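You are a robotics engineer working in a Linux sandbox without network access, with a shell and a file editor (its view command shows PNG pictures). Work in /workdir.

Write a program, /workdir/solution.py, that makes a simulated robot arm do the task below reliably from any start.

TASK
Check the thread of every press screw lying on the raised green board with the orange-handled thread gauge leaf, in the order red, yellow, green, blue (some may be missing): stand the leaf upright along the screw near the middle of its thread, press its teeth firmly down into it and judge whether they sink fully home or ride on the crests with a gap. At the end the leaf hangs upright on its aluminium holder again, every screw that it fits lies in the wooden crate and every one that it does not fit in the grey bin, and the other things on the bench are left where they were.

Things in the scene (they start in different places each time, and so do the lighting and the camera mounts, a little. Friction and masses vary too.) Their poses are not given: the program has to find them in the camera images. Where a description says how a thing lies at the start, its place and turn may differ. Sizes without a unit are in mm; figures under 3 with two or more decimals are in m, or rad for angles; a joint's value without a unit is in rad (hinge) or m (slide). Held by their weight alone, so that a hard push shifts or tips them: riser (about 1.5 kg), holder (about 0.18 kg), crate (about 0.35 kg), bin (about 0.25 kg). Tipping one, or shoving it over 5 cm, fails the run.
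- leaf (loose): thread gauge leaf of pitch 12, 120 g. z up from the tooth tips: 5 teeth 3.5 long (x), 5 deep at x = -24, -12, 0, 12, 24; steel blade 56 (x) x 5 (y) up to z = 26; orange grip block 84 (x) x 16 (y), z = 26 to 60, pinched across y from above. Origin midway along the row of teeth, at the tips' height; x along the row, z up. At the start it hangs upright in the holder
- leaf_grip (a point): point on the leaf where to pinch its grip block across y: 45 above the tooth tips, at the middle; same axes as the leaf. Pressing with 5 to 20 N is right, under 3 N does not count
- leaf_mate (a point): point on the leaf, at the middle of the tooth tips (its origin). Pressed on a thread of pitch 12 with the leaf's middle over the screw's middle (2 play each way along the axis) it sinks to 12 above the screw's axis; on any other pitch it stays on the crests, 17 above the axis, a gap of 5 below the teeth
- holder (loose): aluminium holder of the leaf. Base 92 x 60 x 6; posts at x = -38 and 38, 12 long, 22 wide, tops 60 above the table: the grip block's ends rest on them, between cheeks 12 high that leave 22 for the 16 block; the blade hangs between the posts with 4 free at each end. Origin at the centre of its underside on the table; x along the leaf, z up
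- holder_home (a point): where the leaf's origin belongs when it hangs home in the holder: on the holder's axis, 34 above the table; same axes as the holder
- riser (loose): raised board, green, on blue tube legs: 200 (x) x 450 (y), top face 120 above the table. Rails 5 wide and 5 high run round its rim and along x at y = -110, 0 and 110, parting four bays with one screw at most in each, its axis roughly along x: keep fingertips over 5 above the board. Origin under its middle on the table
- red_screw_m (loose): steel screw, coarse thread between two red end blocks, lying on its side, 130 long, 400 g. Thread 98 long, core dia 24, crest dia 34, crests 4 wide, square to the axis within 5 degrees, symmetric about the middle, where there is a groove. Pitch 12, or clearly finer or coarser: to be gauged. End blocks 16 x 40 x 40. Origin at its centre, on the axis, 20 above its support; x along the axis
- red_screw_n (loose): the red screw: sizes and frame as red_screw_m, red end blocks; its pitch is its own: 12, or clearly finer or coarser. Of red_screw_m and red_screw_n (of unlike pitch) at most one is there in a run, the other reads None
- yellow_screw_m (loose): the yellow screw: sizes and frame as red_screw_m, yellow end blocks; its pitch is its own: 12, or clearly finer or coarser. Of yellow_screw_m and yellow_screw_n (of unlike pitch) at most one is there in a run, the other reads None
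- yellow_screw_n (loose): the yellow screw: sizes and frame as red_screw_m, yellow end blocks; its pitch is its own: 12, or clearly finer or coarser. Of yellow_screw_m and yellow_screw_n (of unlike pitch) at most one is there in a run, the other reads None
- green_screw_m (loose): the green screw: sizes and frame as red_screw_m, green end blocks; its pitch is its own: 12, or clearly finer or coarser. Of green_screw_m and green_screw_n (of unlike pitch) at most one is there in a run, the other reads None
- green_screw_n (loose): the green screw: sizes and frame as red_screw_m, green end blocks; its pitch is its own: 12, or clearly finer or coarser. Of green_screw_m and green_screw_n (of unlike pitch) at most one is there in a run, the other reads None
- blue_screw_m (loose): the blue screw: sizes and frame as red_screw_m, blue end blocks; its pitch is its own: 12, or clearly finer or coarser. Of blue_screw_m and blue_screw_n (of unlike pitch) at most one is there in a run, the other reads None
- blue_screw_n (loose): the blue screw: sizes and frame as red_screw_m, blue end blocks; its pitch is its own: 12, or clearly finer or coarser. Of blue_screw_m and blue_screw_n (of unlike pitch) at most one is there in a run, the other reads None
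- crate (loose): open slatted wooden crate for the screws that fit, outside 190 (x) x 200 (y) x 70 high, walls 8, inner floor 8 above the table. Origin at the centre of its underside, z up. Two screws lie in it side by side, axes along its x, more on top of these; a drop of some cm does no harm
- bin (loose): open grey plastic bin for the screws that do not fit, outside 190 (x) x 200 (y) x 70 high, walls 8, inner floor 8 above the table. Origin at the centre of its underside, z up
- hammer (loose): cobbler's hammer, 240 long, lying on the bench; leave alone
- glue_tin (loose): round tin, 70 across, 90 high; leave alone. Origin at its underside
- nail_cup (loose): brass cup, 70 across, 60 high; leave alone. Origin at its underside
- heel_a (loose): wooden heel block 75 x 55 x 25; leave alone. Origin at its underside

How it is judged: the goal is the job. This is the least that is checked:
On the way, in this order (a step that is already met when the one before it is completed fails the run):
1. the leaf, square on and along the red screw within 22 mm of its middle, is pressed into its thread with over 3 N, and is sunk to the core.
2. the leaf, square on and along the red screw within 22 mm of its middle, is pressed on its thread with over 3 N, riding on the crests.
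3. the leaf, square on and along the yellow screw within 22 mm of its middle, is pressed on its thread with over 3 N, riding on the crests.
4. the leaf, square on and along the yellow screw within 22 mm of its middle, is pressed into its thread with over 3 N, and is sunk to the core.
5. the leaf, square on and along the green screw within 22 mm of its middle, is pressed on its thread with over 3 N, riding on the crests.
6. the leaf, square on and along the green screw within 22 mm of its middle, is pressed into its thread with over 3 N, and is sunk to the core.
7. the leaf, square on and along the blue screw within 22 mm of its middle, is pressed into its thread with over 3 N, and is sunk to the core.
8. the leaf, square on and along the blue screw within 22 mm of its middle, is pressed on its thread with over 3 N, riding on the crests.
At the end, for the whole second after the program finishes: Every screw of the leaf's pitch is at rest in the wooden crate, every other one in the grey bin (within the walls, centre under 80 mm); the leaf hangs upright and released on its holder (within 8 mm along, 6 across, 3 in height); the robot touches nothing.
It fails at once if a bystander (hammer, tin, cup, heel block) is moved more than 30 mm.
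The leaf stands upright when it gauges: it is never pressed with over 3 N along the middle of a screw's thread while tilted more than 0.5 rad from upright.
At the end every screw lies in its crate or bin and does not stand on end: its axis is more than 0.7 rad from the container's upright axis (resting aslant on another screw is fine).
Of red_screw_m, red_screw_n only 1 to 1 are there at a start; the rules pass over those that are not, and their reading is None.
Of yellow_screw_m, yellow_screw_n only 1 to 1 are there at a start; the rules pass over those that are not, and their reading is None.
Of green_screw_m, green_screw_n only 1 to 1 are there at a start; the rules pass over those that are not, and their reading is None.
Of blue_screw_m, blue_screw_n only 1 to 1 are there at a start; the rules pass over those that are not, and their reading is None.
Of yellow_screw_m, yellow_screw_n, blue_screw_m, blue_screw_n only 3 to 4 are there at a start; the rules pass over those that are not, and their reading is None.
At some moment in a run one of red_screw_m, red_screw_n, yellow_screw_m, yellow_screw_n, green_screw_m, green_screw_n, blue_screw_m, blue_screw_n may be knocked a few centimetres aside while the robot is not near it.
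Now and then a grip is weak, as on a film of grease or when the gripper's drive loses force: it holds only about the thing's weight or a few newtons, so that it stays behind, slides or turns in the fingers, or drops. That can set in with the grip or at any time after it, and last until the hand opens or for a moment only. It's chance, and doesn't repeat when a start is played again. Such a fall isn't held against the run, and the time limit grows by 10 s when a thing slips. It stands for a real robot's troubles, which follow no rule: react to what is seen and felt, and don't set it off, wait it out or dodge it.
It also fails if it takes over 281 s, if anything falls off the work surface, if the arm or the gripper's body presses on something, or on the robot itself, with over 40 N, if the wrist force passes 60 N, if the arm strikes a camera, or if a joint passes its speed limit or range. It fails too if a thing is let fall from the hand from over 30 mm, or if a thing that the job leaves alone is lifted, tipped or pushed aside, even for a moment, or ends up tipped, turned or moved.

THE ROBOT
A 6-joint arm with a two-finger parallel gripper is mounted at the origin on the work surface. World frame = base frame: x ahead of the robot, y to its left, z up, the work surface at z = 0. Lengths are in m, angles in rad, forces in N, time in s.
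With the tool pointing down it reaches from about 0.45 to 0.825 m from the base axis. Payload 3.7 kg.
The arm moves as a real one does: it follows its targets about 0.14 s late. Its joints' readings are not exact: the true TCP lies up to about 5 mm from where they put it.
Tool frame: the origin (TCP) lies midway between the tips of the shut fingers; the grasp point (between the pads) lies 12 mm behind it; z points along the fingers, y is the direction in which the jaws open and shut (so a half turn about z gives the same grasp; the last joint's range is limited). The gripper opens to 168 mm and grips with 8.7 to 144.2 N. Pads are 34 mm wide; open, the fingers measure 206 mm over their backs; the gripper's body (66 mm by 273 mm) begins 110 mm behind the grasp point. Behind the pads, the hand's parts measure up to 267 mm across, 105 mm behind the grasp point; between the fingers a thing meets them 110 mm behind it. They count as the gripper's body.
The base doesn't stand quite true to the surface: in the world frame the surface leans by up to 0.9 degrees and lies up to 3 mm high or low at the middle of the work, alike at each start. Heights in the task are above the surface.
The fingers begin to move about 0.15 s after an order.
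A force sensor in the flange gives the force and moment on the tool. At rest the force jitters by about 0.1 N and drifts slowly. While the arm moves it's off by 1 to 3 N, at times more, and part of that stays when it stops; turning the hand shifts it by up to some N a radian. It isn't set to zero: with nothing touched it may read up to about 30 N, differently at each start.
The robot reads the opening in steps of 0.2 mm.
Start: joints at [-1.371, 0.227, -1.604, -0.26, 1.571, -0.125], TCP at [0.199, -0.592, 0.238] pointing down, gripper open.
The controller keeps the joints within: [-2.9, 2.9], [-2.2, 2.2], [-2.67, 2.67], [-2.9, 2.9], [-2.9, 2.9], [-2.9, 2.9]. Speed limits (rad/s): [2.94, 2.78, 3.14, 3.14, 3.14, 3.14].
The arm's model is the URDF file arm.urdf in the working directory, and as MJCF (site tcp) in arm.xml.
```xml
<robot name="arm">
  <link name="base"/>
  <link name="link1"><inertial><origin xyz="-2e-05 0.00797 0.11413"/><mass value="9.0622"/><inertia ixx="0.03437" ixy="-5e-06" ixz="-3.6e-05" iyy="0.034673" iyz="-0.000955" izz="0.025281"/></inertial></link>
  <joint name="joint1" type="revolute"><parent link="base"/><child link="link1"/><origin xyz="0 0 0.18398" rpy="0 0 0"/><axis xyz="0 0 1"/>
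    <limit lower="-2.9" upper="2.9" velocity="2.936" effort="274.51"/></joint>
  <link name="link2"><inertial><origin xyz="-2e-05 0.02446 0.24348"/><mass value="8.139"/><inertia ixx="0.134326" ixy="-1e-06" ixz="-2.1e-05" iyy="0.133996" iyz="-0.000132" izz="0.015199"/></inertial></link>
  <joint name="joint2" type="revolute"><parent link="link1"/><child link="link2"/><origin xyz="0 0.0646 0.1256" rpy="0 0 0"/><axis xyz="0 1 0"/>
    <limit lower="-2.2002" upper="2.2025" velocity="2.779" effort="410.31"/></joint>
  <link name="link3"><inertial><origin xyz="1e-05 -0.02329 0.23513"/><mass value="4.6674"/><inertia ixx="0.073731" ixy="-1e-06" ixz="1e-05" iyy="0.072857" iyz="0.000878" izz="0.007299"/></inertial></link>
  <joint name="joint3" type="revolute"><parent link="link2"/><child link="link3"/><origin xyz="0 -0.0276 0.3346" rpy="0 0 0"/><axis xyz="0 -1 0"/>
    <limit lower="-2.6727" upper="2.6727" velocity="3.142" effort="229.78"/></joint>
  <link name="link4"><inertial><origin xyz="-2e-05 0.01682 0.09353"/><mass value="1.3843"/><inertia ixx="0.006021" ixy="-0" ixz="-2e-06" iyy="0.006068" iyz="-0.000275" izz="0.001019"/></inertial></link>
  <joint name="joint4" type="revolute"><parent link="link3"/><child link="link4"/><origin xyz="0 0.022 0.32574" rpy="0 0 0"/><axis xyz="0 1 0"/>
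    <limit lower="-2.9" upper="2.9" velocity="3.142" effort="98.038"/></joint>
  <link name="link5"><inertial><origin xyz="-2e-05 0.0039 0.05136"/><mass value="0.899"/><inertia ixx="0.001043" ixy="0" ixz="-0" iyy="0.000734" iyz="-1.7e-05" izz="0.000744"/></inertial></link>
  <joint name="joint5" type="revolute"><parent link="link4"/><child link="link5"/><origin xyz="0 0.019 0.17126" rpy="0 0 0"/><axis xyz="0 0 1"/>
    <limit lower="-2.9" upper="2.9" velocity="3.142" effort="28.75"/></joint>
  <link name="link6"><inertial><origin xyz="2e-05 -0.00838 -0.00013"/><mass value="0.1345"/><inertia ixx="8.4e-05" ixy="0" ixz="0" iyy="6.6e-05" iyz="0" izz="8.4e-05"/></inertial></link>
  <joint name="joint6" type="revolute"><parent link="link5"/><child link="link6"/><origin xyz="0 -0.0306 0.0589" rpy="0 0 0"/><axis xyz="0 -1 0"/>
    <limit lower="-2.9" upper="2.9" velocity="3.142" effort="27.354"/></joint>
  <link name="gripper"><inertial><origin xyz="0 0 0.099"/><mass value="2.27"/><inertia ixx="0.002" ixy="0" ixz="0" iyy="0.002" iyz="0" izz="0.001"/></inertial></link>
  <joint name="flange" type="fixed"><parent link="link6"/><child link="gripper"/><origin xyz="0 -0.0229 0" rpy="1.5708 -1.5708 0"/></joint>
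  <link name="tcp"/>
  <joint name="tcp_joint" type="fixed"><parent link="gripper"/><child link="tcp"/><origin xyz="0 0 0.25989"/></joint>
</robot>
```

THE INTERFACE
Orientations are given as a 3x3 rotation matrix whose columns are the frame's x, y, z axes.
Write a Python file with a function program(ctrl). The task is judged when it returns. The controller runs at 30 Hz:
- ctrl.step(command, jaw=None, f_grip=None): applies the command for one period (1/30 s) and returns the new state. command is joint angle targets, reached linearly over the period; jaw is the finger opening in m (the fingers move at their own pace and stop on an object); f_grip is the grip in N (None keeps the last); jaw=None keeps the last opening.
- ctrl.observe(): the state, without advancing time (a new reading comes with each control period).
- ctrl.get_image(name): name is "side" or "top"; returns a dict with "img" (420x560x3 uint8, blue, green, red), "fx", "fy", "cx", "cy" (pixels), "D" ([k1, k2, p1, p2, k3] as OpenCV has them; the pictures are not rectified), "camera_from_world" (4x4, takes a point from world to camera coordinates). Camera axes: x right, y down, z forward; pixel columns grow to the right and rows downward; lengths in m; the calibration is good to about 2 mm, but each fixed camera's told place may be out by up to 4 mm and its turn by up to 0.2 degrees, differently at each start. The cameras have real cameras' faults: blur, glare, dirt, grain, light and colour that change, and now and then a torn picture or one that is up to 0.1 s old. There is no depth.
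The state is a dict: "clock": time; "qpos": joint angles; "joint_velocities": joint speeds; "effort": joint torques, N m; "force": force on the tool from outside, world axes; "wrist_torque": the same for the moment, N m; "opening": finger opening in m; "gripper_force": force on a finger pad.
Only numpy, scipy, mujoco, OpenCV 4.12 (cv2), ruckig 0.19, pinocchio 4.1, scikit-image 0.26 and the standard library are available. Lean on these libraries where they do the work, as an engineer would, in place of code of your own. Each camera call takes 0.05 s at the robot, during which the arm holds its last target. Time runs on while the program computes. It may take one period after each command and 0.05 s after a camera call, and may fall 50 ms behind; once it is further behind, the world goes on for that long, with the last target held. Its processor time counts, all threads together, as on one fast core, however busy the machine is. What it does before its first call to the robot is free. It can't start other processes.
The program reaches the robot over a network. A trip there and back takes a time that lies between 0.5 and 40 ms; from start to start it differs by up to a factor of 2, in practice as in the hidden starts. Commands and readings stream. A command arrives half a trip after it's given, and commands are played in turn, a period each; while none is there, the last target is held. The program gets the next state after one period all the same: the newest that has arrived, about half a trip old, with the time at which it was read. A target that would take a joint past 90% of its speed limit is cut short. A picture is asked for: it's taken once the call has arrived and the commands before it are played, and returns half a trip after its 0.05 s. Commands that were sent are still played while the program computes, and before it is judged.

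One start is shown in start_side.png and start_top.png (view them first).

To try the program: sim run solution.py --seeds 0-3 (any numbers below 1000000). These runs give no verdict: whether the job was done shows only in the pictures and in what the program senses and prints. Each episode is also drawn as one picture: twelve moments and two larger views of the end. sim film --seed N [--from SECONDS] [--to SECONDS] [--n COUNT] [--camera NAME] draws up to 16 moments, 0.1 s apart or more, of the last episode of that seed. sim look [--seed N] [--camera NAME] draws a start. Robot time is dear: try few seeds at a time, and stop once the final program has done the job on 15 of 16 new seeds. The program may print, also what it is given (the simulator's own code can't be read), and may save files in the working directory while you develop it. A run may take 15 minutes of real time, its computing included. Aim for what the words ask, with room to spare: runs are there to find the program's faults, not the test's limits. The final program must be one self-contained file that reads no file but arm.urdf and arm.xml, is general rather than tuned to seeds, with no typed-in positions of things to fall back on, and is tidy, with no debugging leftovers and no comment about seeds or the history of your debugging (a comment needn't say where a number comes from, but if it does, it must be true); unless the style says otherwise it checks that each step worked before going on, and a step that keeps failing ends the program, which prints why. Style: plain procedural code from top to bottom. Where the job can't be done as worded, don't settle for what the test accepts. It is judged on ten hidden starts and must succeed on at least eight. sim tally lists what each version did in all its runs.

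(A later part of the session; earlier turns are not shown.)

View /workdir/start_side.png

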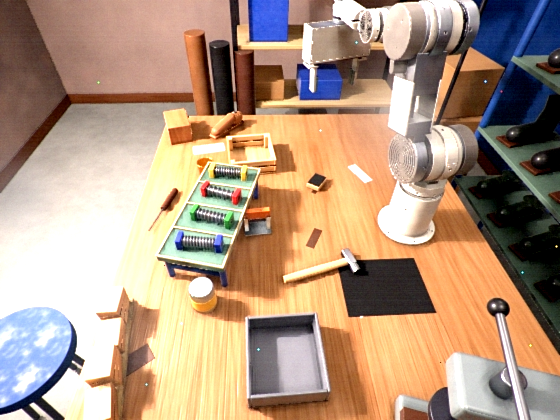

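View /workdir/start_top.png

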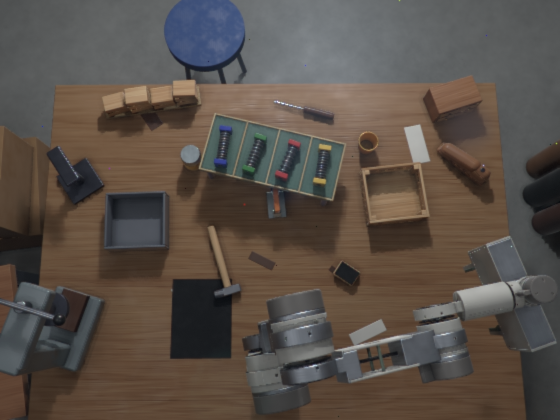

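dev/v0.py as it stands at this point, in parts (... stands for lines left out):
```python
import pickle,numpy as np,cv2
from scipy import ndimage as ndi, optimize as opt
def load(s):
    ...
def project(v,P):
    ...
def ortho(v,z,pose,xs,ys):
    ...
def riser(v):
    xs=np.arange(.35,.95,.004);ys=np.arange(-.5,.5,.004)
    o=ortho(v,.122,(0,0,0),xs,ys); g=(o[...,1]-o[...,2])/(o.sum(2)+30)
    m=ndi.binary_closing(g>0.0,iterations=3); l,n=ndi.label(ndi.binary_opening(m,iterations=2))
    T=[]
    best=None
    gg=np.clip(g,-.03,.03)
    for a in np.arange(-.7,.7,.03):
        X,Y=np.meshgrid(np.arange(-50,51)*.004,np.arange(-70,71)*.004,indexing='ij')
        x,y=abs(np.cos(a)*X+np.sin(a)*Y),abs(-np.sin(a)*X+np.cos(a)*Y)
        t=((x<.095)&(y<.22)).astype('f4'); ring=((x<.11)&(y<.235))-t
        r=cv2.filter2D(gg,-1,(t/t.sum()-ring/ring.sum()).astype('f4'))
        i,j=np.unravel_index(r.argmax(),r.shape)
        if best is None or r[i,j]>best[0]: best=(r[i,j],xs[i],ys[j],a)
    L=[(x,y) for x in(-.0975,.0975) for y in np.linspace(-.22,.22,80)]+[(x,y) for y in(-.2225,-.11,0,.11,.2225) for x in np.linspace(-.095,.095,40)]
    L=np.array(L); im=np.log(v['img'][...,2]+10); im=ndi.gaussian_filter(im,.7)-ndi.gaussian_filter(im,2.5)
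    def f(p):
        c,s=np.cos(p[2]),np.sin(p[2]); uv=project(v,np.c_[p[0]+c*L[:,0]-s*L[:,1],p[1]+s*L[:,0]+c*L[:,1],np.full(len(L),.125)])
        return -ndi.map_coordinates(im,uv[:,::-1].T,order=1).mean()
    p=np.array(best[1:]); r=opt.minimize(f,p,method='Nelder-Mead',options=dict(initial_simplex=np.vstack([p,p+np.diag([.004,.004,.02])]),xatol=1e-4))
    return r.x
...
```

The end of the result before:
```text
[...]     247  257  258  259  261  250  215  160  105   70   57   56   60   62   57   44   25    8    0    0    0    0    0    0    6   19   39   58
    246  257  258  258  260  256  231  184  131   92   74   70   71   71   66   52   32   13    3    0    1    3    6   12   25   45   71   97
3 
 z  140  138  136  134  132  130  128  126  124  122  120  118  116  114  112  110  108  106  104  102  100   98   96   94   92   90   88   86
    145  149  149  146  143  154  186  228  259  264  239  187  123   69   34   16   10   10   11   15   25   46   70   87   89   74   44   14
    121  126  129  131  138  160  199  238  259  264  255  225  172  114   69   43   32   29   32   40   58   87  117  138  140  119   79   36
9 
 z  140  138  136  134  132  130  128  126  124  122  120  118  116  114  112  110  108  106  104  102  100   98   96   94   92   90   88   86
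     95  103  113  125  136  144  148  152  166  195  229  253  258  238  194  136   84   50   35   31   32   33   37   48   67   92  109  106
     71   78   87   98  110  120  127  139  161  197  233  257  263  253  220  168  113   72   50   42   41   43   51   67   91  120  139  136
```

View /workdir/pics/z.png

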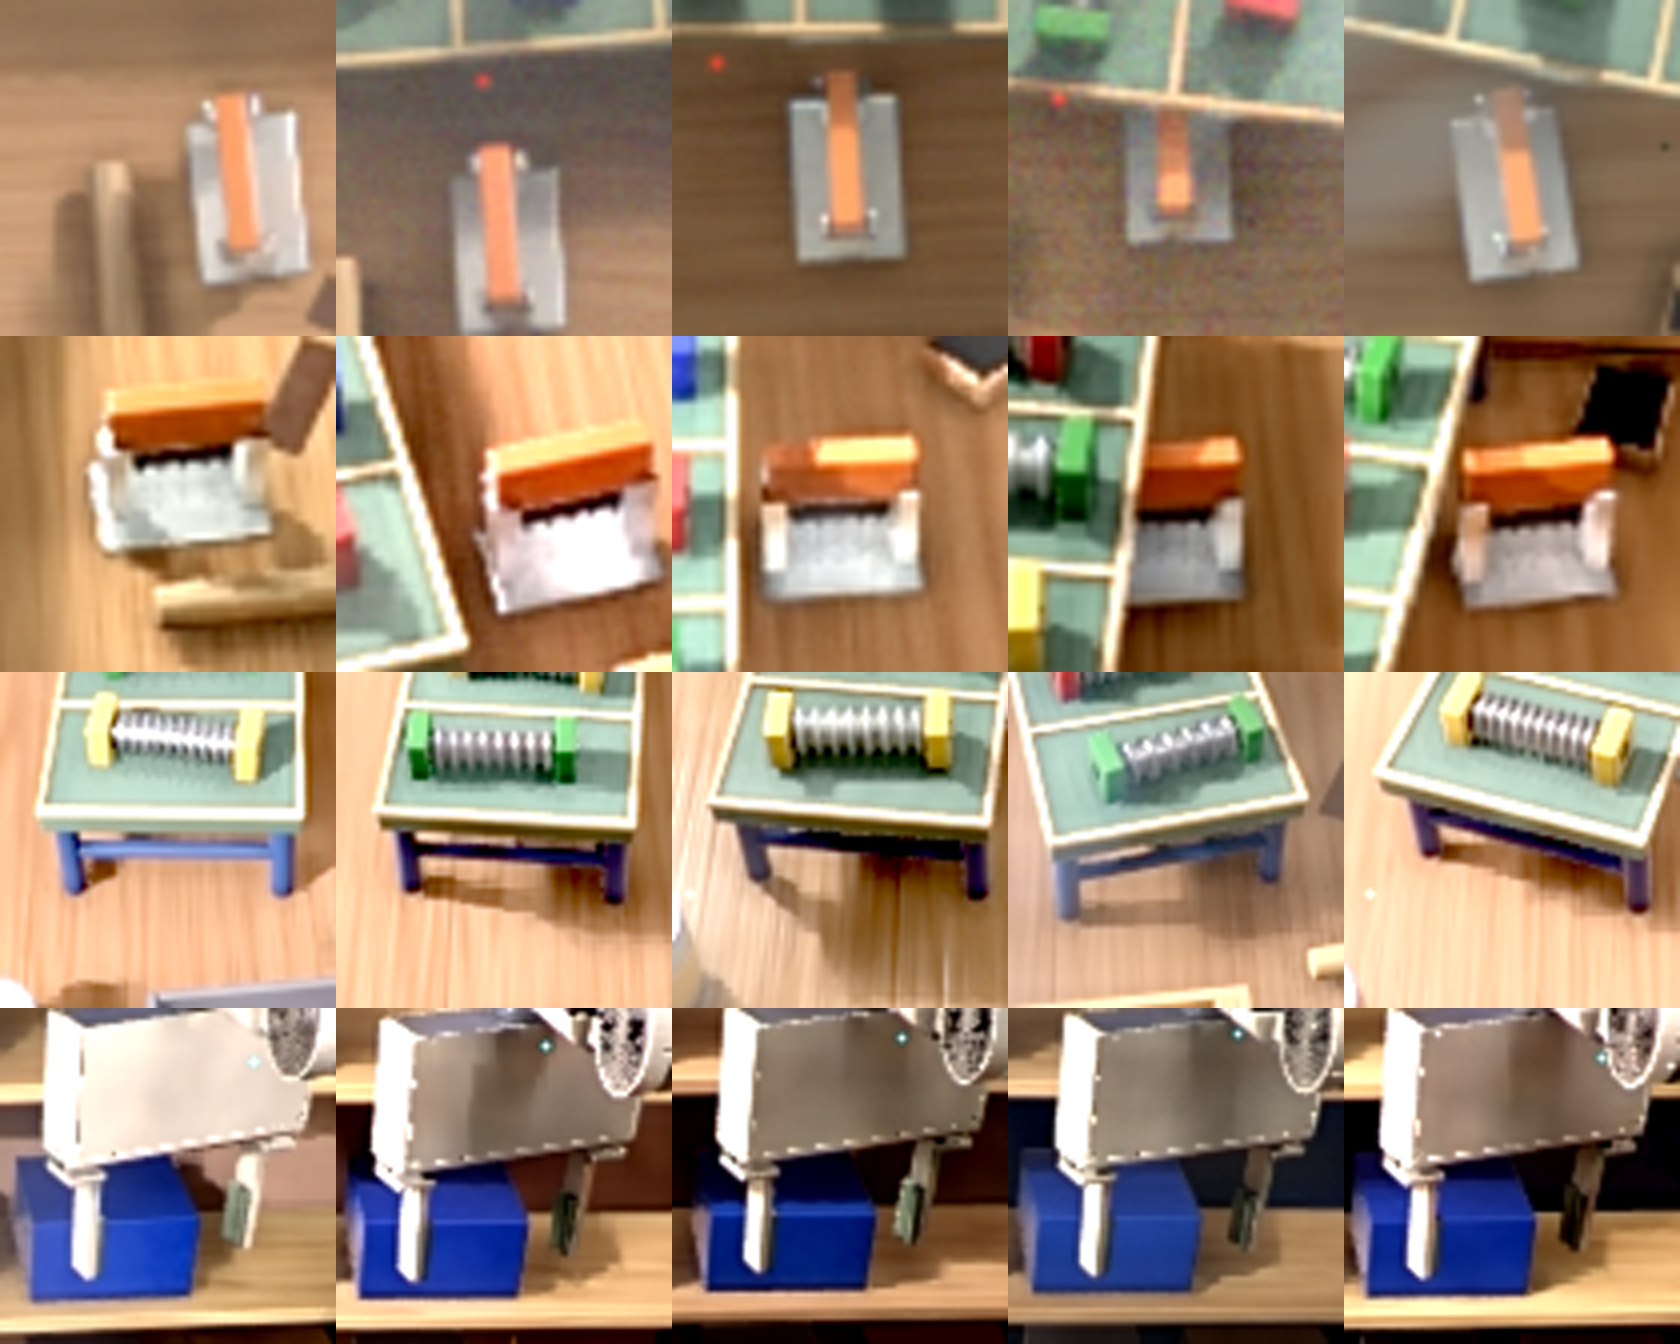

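```bash
cd /workdir; cat > dev/vision.py <<'E'
# ---------------------------------------------------------------- vision
# A pose on the bench is (x, y, yaw). Poses found here are as the top camera sees them.

def turn(yaw):
    return np.array([[np.cos(yaw), -np.sin(yaw)], [np.sin(yaw), np.cos(yaw)]])


def placed(pose, points):
    """Points (2D or 3D) given in a thing's frame, in the world."""
    points = np.array(points, float)
    points[..., :2] = points[..., :2] @ turn(pose[2]).T + pose[:2]
    return points


def relative(pose, points):
    """World points (2D) in a thing's frame."""
    return (np.asarray(points) - pose[:2]) @ turn(pose[2])


def wrap(angle, period=np.pi):
    return (angle + period / 2) % period - period / 2


def box(x0, x1, y0, y1, z0, z1):
    return np.array([(x, y, z) for x in (x0, x1) for y in (y0, y1) for z in (z0, z1)])


def take_view(ctrl, count=5):
    """The median of several pictures, which drops torn ones and most of the grain."""
    shots = [ctrl.get_image("top") for _ in range(count)]
    return dict(shots[-1], img=np.median([s["img"] for s in shots], axis=0).astype(np.float32))


def project(view, points):
    pose = view["camera_from_world"]
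    p = points @ pose[:3, :3].T + pose[:3, 3]
    x, y = p[..., 0] / p[..., 2], p[..., 1] / p[..., 2]
    k1, k2, p1, p2, k3 = view["D"]
    r2 = x * x + y * y
    radial = 1 + r2 * (k1 + r2 * (k2 + r2 * k3))
    u = x * radial + 2 * p1 * x * y + p2 * (r2 + 2 * x * x)
    v = y * radial + p1 * (r2 + 2 * y * y) + 2 * p2 * x * y
    return np.stack([view["fx"] * u + view["cx"], view["fy"] * v + view["cy"]], axis=-1)


def sample(view, image, points):
    uv = project(view, points)
    return ndimage.map_coordinates(image, [uv[..., 1], uv[..., 0]], order=1, mode="nearest")


def plan_view(view, image, z):
    """The image laid out on the bench grid as it would be at height z."""
    uv = project(view, np.dstack([GRID, np.full(GRID.shape[:2], z)])).astype(np.float32)
    return cv2.remap(image.astype(np.float32), uv[..., 0], uv[..., 1], cv2.INTER_LINEAR,
                     borderMode=cv2.BORDER_REPLICATE)


def patch(yaw, half_x, half_y, x=0.0, y=0.0):
    """A filter kernel on the bench grid: a rectangle about (x, y) in a frame turned by yaw."""
    n = int((np.hypot(abs(x) + half_x, abs(y) + half_y)) / CELL) + 1
    cells = np.dstack(np.mgrid[-n:n + 1, -n:n + 1]) * CELL @ turn(yaw) - (x, y)
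    return np.clip(((half_x, half_y) - np.abs(cells)) / CELL + 0.5, 0, 1).prod(axis=2).astype(np.float32)


def mean_over(plan, *rectangle):
    kernel = patch(*rectangle)
    return cv2.filter2D(plan, -1, kernel / kernel.sum())


def best_match(score_at, yaws, allowed=True):
    """The pose on the grid with the highest score, and that score."""
    scores = np.array([np.where(allowed, score_at(yaw), -np.inf) for yaw in yaws])
    k, i, j = np.unravel_index(scores.argmax(), scores.shape)
    return np.array([*GRID[i, j], yaws[k]]), scores[k, i, j]


def polish(cost, pose):
    simplex = np.vstack([pose, pose + np.diag([0.003, 0.003, 0.03])])
    return optimize.minimize(cost, pose, method="Nelder-Mead",
                             options=dict(initial_simplex=simplex, xatol=2e-4, fatol=np.inf, maxfev=150)).x


def window(view, pose, outline, margin=3):
    """The pixel window round a thing: its slices and its corner."""
    uv = project(view, placed(pose, outline))
    low = np.maximum(uv.min(axis=0).astype(int) - margin, 0)
    high = uv.max(axis=0).astype(int) + margin + 1
    return (slice(low[1], high[1]), slice(low[0], high[0])), low


def cover(view, pose, solids, corner, shape):
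    """The share of each pixel of a window that the convex solids cover."""
    fine = np.zeros((shape[0] * 4, shape[1] * 4), np.uint8)
    for solid in solids:
        uv = (project(view, placed(pose, solid)) - corner + 0.5) * 4 - 0.5
        cv2.fillConvexPoly(fine, cv2.convexHull(np.round(uv * 16).astype(np.int32)), 255, cv2.LINE_AA, 4)
    return cv2.resize(fine, shape[::-1], interpolation=cv2.INTER_AREA).astype(np.float32) / 255


def fit_solids(view, image, pose, layers, outline, seen=None):
    """Polish a pose by drawing the thing's layers, lowest first, each in its best-fitting colour."""
    area, corner = window(view, pose, outline)
    target = image[area]
    shape = target.shape[:2]
    keep = np.ones(shape, bool) if seen is None else seen[area]
    rows, columns = np.nonzero(keep)

    def misfit(p):
        shares, free = [], np.ones(shape, np.float32)
        for solids in layers[::-1]:
            share = cover(view, p, solids, corner, shape)
            shares.append(cv2.GaussianBlur(share * free, (0, 0), 0.7)[keep])
            free = free * (1 - share)
        basis = np.column_stack(shares + [np.ones(len(rows)), rows, columns])
        colours = np.linalg.lstsq(basis, target[keep], rcond=None)[0]
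        return np.square(basis @ colours - target[keep]).sum()

    return polish(misfit, polish(misfit, pose))


def chroma(view):
    """Two colour measures that shadows leave alone: red over green, and green over blue."""
    blue, green, red = cv2.split(view["img"])
    return np.dstack([red - green, green - blue]) / (blue + green + red + 30)[..., None]


def ridges(channel):
    """Thin bright lines stand out in this."""
    level = np.log(channel + 10)
    return cv2.GaussianBlur(level, (0, 0), 0.7) - cv2.GaussianBlur(level, (0, 0), 2.5)


def clear_of_board(view, riser):
    """The pixels that the board does not hide."""
    board = box(-0.103, 0.103, -0.228, 0.228, BOARD_UNDERSIDE, BOARD_TOP + 0.005)
    return cover(view, riser, [board], (0, 0), view["img"].shape[:2]) < 0.05


def find_riser(view):
    greenness = np.clip(plan_view(view, -chroma(view)[..., 0], BOARD_TOP), -0.03, 0.03)
    pose, score = best_match(lambda yaw: mean_over(greenness, yaw, 0.095, 0.22)
                             - 0.8 * mean_over(greenness, yaw, 0.11, 0.235), np.arange(-0.8, 0.8, 0.04))
    rails = [(x, y) for x in (-0.0975, 0.0975) for y in np.linspace(-0.22, 0.22, 80)]
    rails += [(x, y) for y in (-0.2225, -0.11, 0, 0.11, 0.2225) for x in np.linspace(-0.095, 0.095, 40)]
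    rails = np.column_stack([rails, np.full(len(rails), BOARD_TOP + 0.004)])
    lines = ridges(view["img"][..., 2])
    for image in (cv2.GaussianBlur(lines, (0, 0), 1.0), lines):
        pose = polish(lambda p: -sample(view, image, placed(p, rails)).mean(), pose)
    return pose if sample(view, lines, placed(pose, rails)).mean() > 0.02 else None


def paint(view, colour):
    """How strongly each pixel shows the paint of a screw's end blocks."""
    a, b = cv2.split(chroma(view))
    return {"red": a - 1.5 * np.abs(b), "yellow": b - np.abs(a - 0.03), "green": np.minimum(-a, b), "blue": -b}[colour]


def find_screw(view, colour, support, allowed):
    """The best match for a screw lying at height `support`: its pose and its blocks' contrast."""
    image = paint(view, colour)
    plan = plan_view(view, image, support + 0.032)
    rows, columns = (slice(max(i.min() - 25, 0), i.max() + 26) for i in np.nonzero(allowed))
    part = np.ascontiguousarray(plan[rows, columns])

    def score_at(yaw):
        ends = [mean_over(part, yaw, 0.008, 0.018, x)
                - np.maximum.reduce([mean_over(part, yaw, 0.008, 0.018, x + dx) for dx in (-0.024, 0.024)])
                for x in (-0.057, 0.057)]
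        score = np.zeros_like(plan)
        score[rows, columns] = np.minimum(*ends) + 0.2 * (ends[0] + ends[1])
        return score

    pose, score = best_match(score_at, np.arange(-np.pi / 2, np.pi / 2, 0.1), allowed)
    blocks = [box(x, x + 0.016, -0.02, 0.02, support, support + 0.04) for x in (-0.065, 0.049)]
    rim = np.linspace(0, 2 * np.pi, 12, endpoint=False)
    near = -1 if np.cos(pose[2]) > 0 else 1
    thread = [(x, 0.016 * np.cos(t), support + 0.02 + 0.016 * np.sin(t)) for x in (-0.049, 0.049) for t in rim]
    outline = box(-0.065, 0.065, -0.02, 0.02, support, support + 0.04)
    pose = fit_solids(view, image, pose, [[blocks[1]], [thread], [blocks[0]]], outline)
    return pose, score


def find_holder(view, riser):
    """The pose of the holder with the leaf on it, and how much of the two shows."""
    seen = clear_of_board(view, riser)
    warmth = chroma(view).sum(axis=2)
    bench = cv2.medianBlur(np.uint8(np.clip(warmth * 500, 0, 255) * seen
                                    + ~seen * np.median(warmth[seen]) * 500), 61) / 500
    tint = warmth / np.maximum(bench, 0.02)
    grey = plan_view(view, np.clip((0.6 - tint) * 4, -1, 1) * seen, 0.006)
    orange = plan_view(view, np.clip((tint - 1.1) * 5, -1, 1) * seen, 0.09)

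    def score_at(yaw):
        sides = [mean_over(grey, yaw, 0.044, 0.007, 0, y) for y in (-0.022, 0.022)]
        beyond = np.maximum.reduce([mean_over(np.maximum(grey, 0), yaw, 0.044, 0.007, 0, y) for y in (-0.042, 0.042)])
        return (sides[0] + sides[1] + 2 * mean_over(orange, yaw, 0.04, 0.006)) / 4 - beyond

    reach = np.linalg.norm(GRID, axis=2)
    pose, score = best_match(score_at, np.arange(-0.6, 0.61, 0.1), (reach > 0.36) & (reach < 0.8))
    base = box(-0.046, 0.046, -0.03, 0.03, 0, 0.006)
    posts = [box(x, x + 0.012, -0.014, 0.014, 0, 0.072) for x in (-0.044, 0.032)]
    grip = box(-0.042, 0.042, -0.008, 0.008, 0.06, LEAF_TOP)
    outline = box(-0.046, 0.046, -0.03, 0.03, 0, LEAF_TOP)
    if score > 0.1:
        pose = fit_solids(view, chroma(view), pose, [[base] + posts, [grip]], outline, seen)
    return pose, score


def find_containers(view, riser):
    """The poses of the crate and the bin, found by their rims and told apart by colour."""
    seen = clear_of_board(view, riser)
    lines = np.clip(ridges(view["img"].mean(axis=2)), -0.08, 0.08) * seen
    plan = plan_view(view, lines, WALL_TOP)
    walls = [(0.003, 0.09, x, 0) for x in (-0.091, 0.091)] + [(0.085, 0.003, 0, y) for y in (-0.096, 0.096)]
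    t = np.linspace(-1, 1, 50)
    rim = np.vstack([np.column_stack([x + t * hx * (x == 0), y + t * hy * (y == 0), t * 0 + WALL_TOP])
                     for hx, hy, x, y in walls])
    yaws = np.arange(-0.6, 0.61, 0.04)
    sides = {yaw: np.array([mean_over(plan, yaw, *wall) for wall in walls]) for yaw in yaws}
    allowed = (np.linalg.norm(GRID, axis=2) < 0.85) & (np.abs(relative(riser, GRID)) > (0.13, 0.25)).any(axis=2)
    found = []
    for _ in range(2):
        pose, score = best_match(lambda yaw: sides[yaw].mean(axis=0) + sides[yaw].min(axis=0) / 2, yaws, allowed)
        pose = polish(lambda p: -sample(view, lines, placed(p, rim)).mean(), pose)
        allowed &= np.linalg.norm(GRID - pose[:2], axis=2) > 0.2
        warmth = np.median(sample(view, chroma(view).sum(axis=2), placed(pose, rim * (0.6, 0.6, 0.1))))
        found.append((warmth, score, pose))
    found.sort(key=lambda f: -f[0])
    return found
E
cat > dev/head.py <<'E'
import cv2
import mujoco
import numpy as np
from scipy import ndimage, optimize
from scipy.spatial.transform import Rotation

DT = 1 / 30
COLOURS = ("red", "yellow", "green", "blue")
BOARD_TOP = 0.120
BOARD_UNDERSIDE = 0.104
LEAF_TOP = 0.094
WALL_TOP = 0.070
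CELL = 0.004
GRID = np.dstack(np.meshgrid(np.arange(0.2, 0.94, CELL), np.arange(-0.7, 0.7, CELL), indexing="ij"))

E
cat > dev/tv.py <<'E'
import sys,time,glob; sys.path.insert(0,'dev')
from v0 import load
exec(open('dev/head.py').read()+open('dev/vision.py').read())
cv2.setNumThreads(1)
def draw(im,v,pose,hx,hy,z,col,k,o):
    P=project(v,placed(pose,[(-hx,-hy,z),(-hx,hy,z),(hx,hy,z),(hx,-hy,z)]))
    cv2.polylines(im,[(((P-o+.5)*k-.5)*16).astype('i4')],True,col,1,cv2.LINE_AA,4)
ims=[]
for s in range(24):
    v=load(s)['top'];T=[time.time()]
    r=find_riser(v);T.append(time.time())
    on=(np.abs(relative(r,GRID))<(.1,.225)).all(2)
    sc={c:find_screw(v,c,.12,on) for c in COLOURS};T.append(time.time())
    h,hs=find_holder(v,r);T.append(time.time())
    cs=find_containers(v,r);T.append(time.time())
    d=-.1-relative(r,h[:2])[0]
    print(s,np.diff(T).round(2),'scr',[round(float(x[1]),3) for x in sc.values()],'h',h.round(3),round(hs,2),'d',round(d*1e3),'c',[(round(float(a),2),round(float(b),3),round(float(p[2]),2)) for a,b,p in cs])
    k=2;o=(85,100);im=v['img'][100:300,85:475];im=cv2.resize((255*np.clip(im/np.percentile(im,99.5),0,1)**.8).astype('u1'),None,fx=k,fy=k,interpolation=cv2.INTER_CUBIC)
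    draw(im,v,r,.1,.225,.125,(0,0,255),k,o)
    for c,(p,x) in sc.items():
        if x>.03: draw(im,v,p,.065,.02,.16,(255,255,255),k,o)
    draw(im,v,h,.046,.03,.006,(255,0,0),k,o);draw(im,v,h,.042,.008,.094,(255,0,0),k,o)
    draw(im,v,cs[0][2],.095,.1,.07,(0,255,0),k,o);draw(im,v,cs[1][2],.095,.1,.07,(255,0,255),k,o)
    cv2.putText(im,str(s),(3,15),0,.6,(0,255,255),2);ims.append(im)
for j in range(3): cv2.imwrite(f'pics/z{j}.png',np.vstack([np.hstack(ims[j*8+i*2:j*8+i*2+2]) for i in range(4)]))
E
OMP_NUM_THREADS=1 python dev/tv.py
```

```text
0 [0.29 1.05 0.23 0.54] scr [0.247, 0.152, 0.168, 0.303] h [ 0.434 -0.049  0.122] 0.75 d 49 c [(0.17, 0.097, -0.11), (-0.0, 0.092, 0.07)]
1 [0.29 0.98 0.23 0.53] scr [0.395, 0.221, 0.174, 0.305] h [ 0.478 -0.116  0.007] 0.94 d 106 c [(0.14, 0.103, 0.07), (-0.02, 0.113, 0.09)]
2 [0.29 0.99 0.18 0.5 ] scr [0.412, 0.171, 0.111, 0.315] h [ 0.584 -0.288  0.6  ] 0.02 d -154 c [(0.2, 0.111, 0.09), (0.03, 0.074, 0.06)]
3 [0.27 1.03 0.22 0.51] scr [0.349, 0.2, 0.148, 0.291] h [0.477 0.067 0.083] 0.92 d 37 c [(0.18, 0.111, -0.05), (-0.0, 0.103, -0.02)]
4 [0.28 0.96 0.22 0.54] scr [0.404, 0.084, 0.146, 0.289] h [ 0.465 -0.012 -0.096] 0.51 d -1 c [(0.21, 0.103, 0.0), (0.02, 0.092, -0.05)]
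5 [0.29 0.96 0.24 0.54] scr [0.398, 0.236, 0.139, 0.278] h [0.535 0.163 0.023] 0.87 d 39 c [(0.11, 0.108, -0.02), (-0.04, 0.103, 0.06)]
6 [0.29 0.93 0.23 0.53] scr [0.399, 0.118, 0.149, 0.33] h [0.535 0.188 0.123] 0.87 d -46 c [(0.18, 0.114, 0.12), (0.02, 0.096, -0.1)]
7 [0.29 1.05 0.22 0.53] scr [0.405, 0.16, 0.146, 0.308] h [0.444 0.025 0.079] 0.91 d 38 c [(0.21, 0.109, -0.02), (0.02, 0.107, -0.02)]
8 [0.29 0.96 0.24 0.53] scr [0.4, 0.087, 0.134, 0.273] h [0.473 0.03  0.003] 0.9 d 58 c [(0.2, 0.099, 0.05), (0.01, 0.107, 0.02)]
9 [0.28 0.98 0.24 0.53] scr [0.347, 0.163, 0.13, 0.19] h [ 0.538 -0.125  0.066] 0.78 d 57 c [(0.17, 0.11, 0.03), (0.03, 0.098, -0.1)]
10 [0.29 1.07 0.25 0.54] scr [0.409, 0.084, 0.154, 0.28] h [ 0.682 -0.281 -0.715] 0.24 d -187 c [(0.17, 0.103, 0.06), (0.01, 0.103, 0.04)]
11 [0.29 0.95 0.24 0.52] scr [0.239, 0.066, 0.054, 0.216] h [ 0.719 -0.243  1.101] 0.33 d -231 c [(0.11, 0.107, -0.11), (-0.01, 0.043, -0.03)]
12 [0.3  0.98 0.23 0.53] scr [0.456, 0.182, 0.15, 0.045] h [0.421 0.13  0.066] 0.83 d 175 c [(0.17, 0.111, 0.11), (0.02, 0.104, 0.06)]
13 [0.27 0.97 0.22 0.52] scr [0.329, 0.152, 0.13, 0.202] h [0.495 0.054 0.035] 0.63 d 10 c [(0.18, 0.106, -0.05), (0.01, 0.082, 0.01)]
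14 [0.29 1.05 0.23 0.53] scr [0.364, 0.081, 0.132, 0.206] h [ 0.426 -0.042 -0.071] 0.89 d 34 c [(0.14, 0.101, -0.07), (-0.01, 0.103, -0.07)]
15 [0.28 1.   0.23 0.52] scr [0.346, 0.077, 0.135, 0.288] h [ 0.515 -0.058 -0.057] 0.93 d 47 c [(0.16, 0.107, -0.04), (0.02, 0.104, 0.1)]
16 [0.28 0.99 0.24 0.53] scr [0.349, 0.153, 0.115, 0.245] h [0.443 0.11  0.125] 0.9 d 88 c [(0.17, 0.108, 0.04), (0.02, 0.109, -0.09)]
17 [0.3  1.09 0.24 0.53] scr [0.377, 0.223, 0.157, 0.258] h [ 0.509  0.077 -0.067] 0.67 d 7 c [(0.16, 0.107, -0.02), (0.0, 0.1, -0.06)]
18 [0.29 1.11 0.23 0.53] scr [0.377, 0.142, 0.147, 0.272] h [0.469 0.069 0.038] 0.67 d 9 c [(0.17, 0.109, -0.04), (0.01, 0.107, 0.1)]
19 [0.29 1.1  0.19 0.52] scr [0.382, 0.159, 0.133, 0.272] h [ 0.628 -0.416 -0.   ] 0.09 d -331 c [(0.19, 0.099, 0.01), (0.02, 0.075, 0.03)]
20 [0.29 1.08 0.19 0.51] scr [0.363, 0.148, 0.172, 0.312] h [ 0.512 -0.1    0.5  ] 0.03 d -49 c [(0.14, 0.084, -0.03), (-0.03, 0.095, 0.1)]
21 [0.27 1.13 0.22 0.5 ] scr [0.341, 0.077, 0.138, 0.322] h [ 0.561  0.032 -0.024] 0.77 d 18 c [(0.2, 0.11, -0.1), (0.04, 0.101, -0.11)]
22 [0.28 0.96 0.24 0.53] scr [0.438, 0.18, 0.16, 0.317] h [ 0.498 -0.313 -0.037] 0.25 d -84 c [(0.17, 0.1, -0.01), (0.01, 0.108, 0.02)]
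23 [0.29 1.09 0.24 0.56] scr [0.319, 0.094, 0.152, 0.219] h [ 0.502 -0.107  0.051] 0.82 d 33 c [(0.2, 0.102, -0.05), (0.05, 0.102, -0.04)]
```

View /workdir/pics/z0.png

View /workdir/pics/z1.png

View /workdir/pics/z2.png

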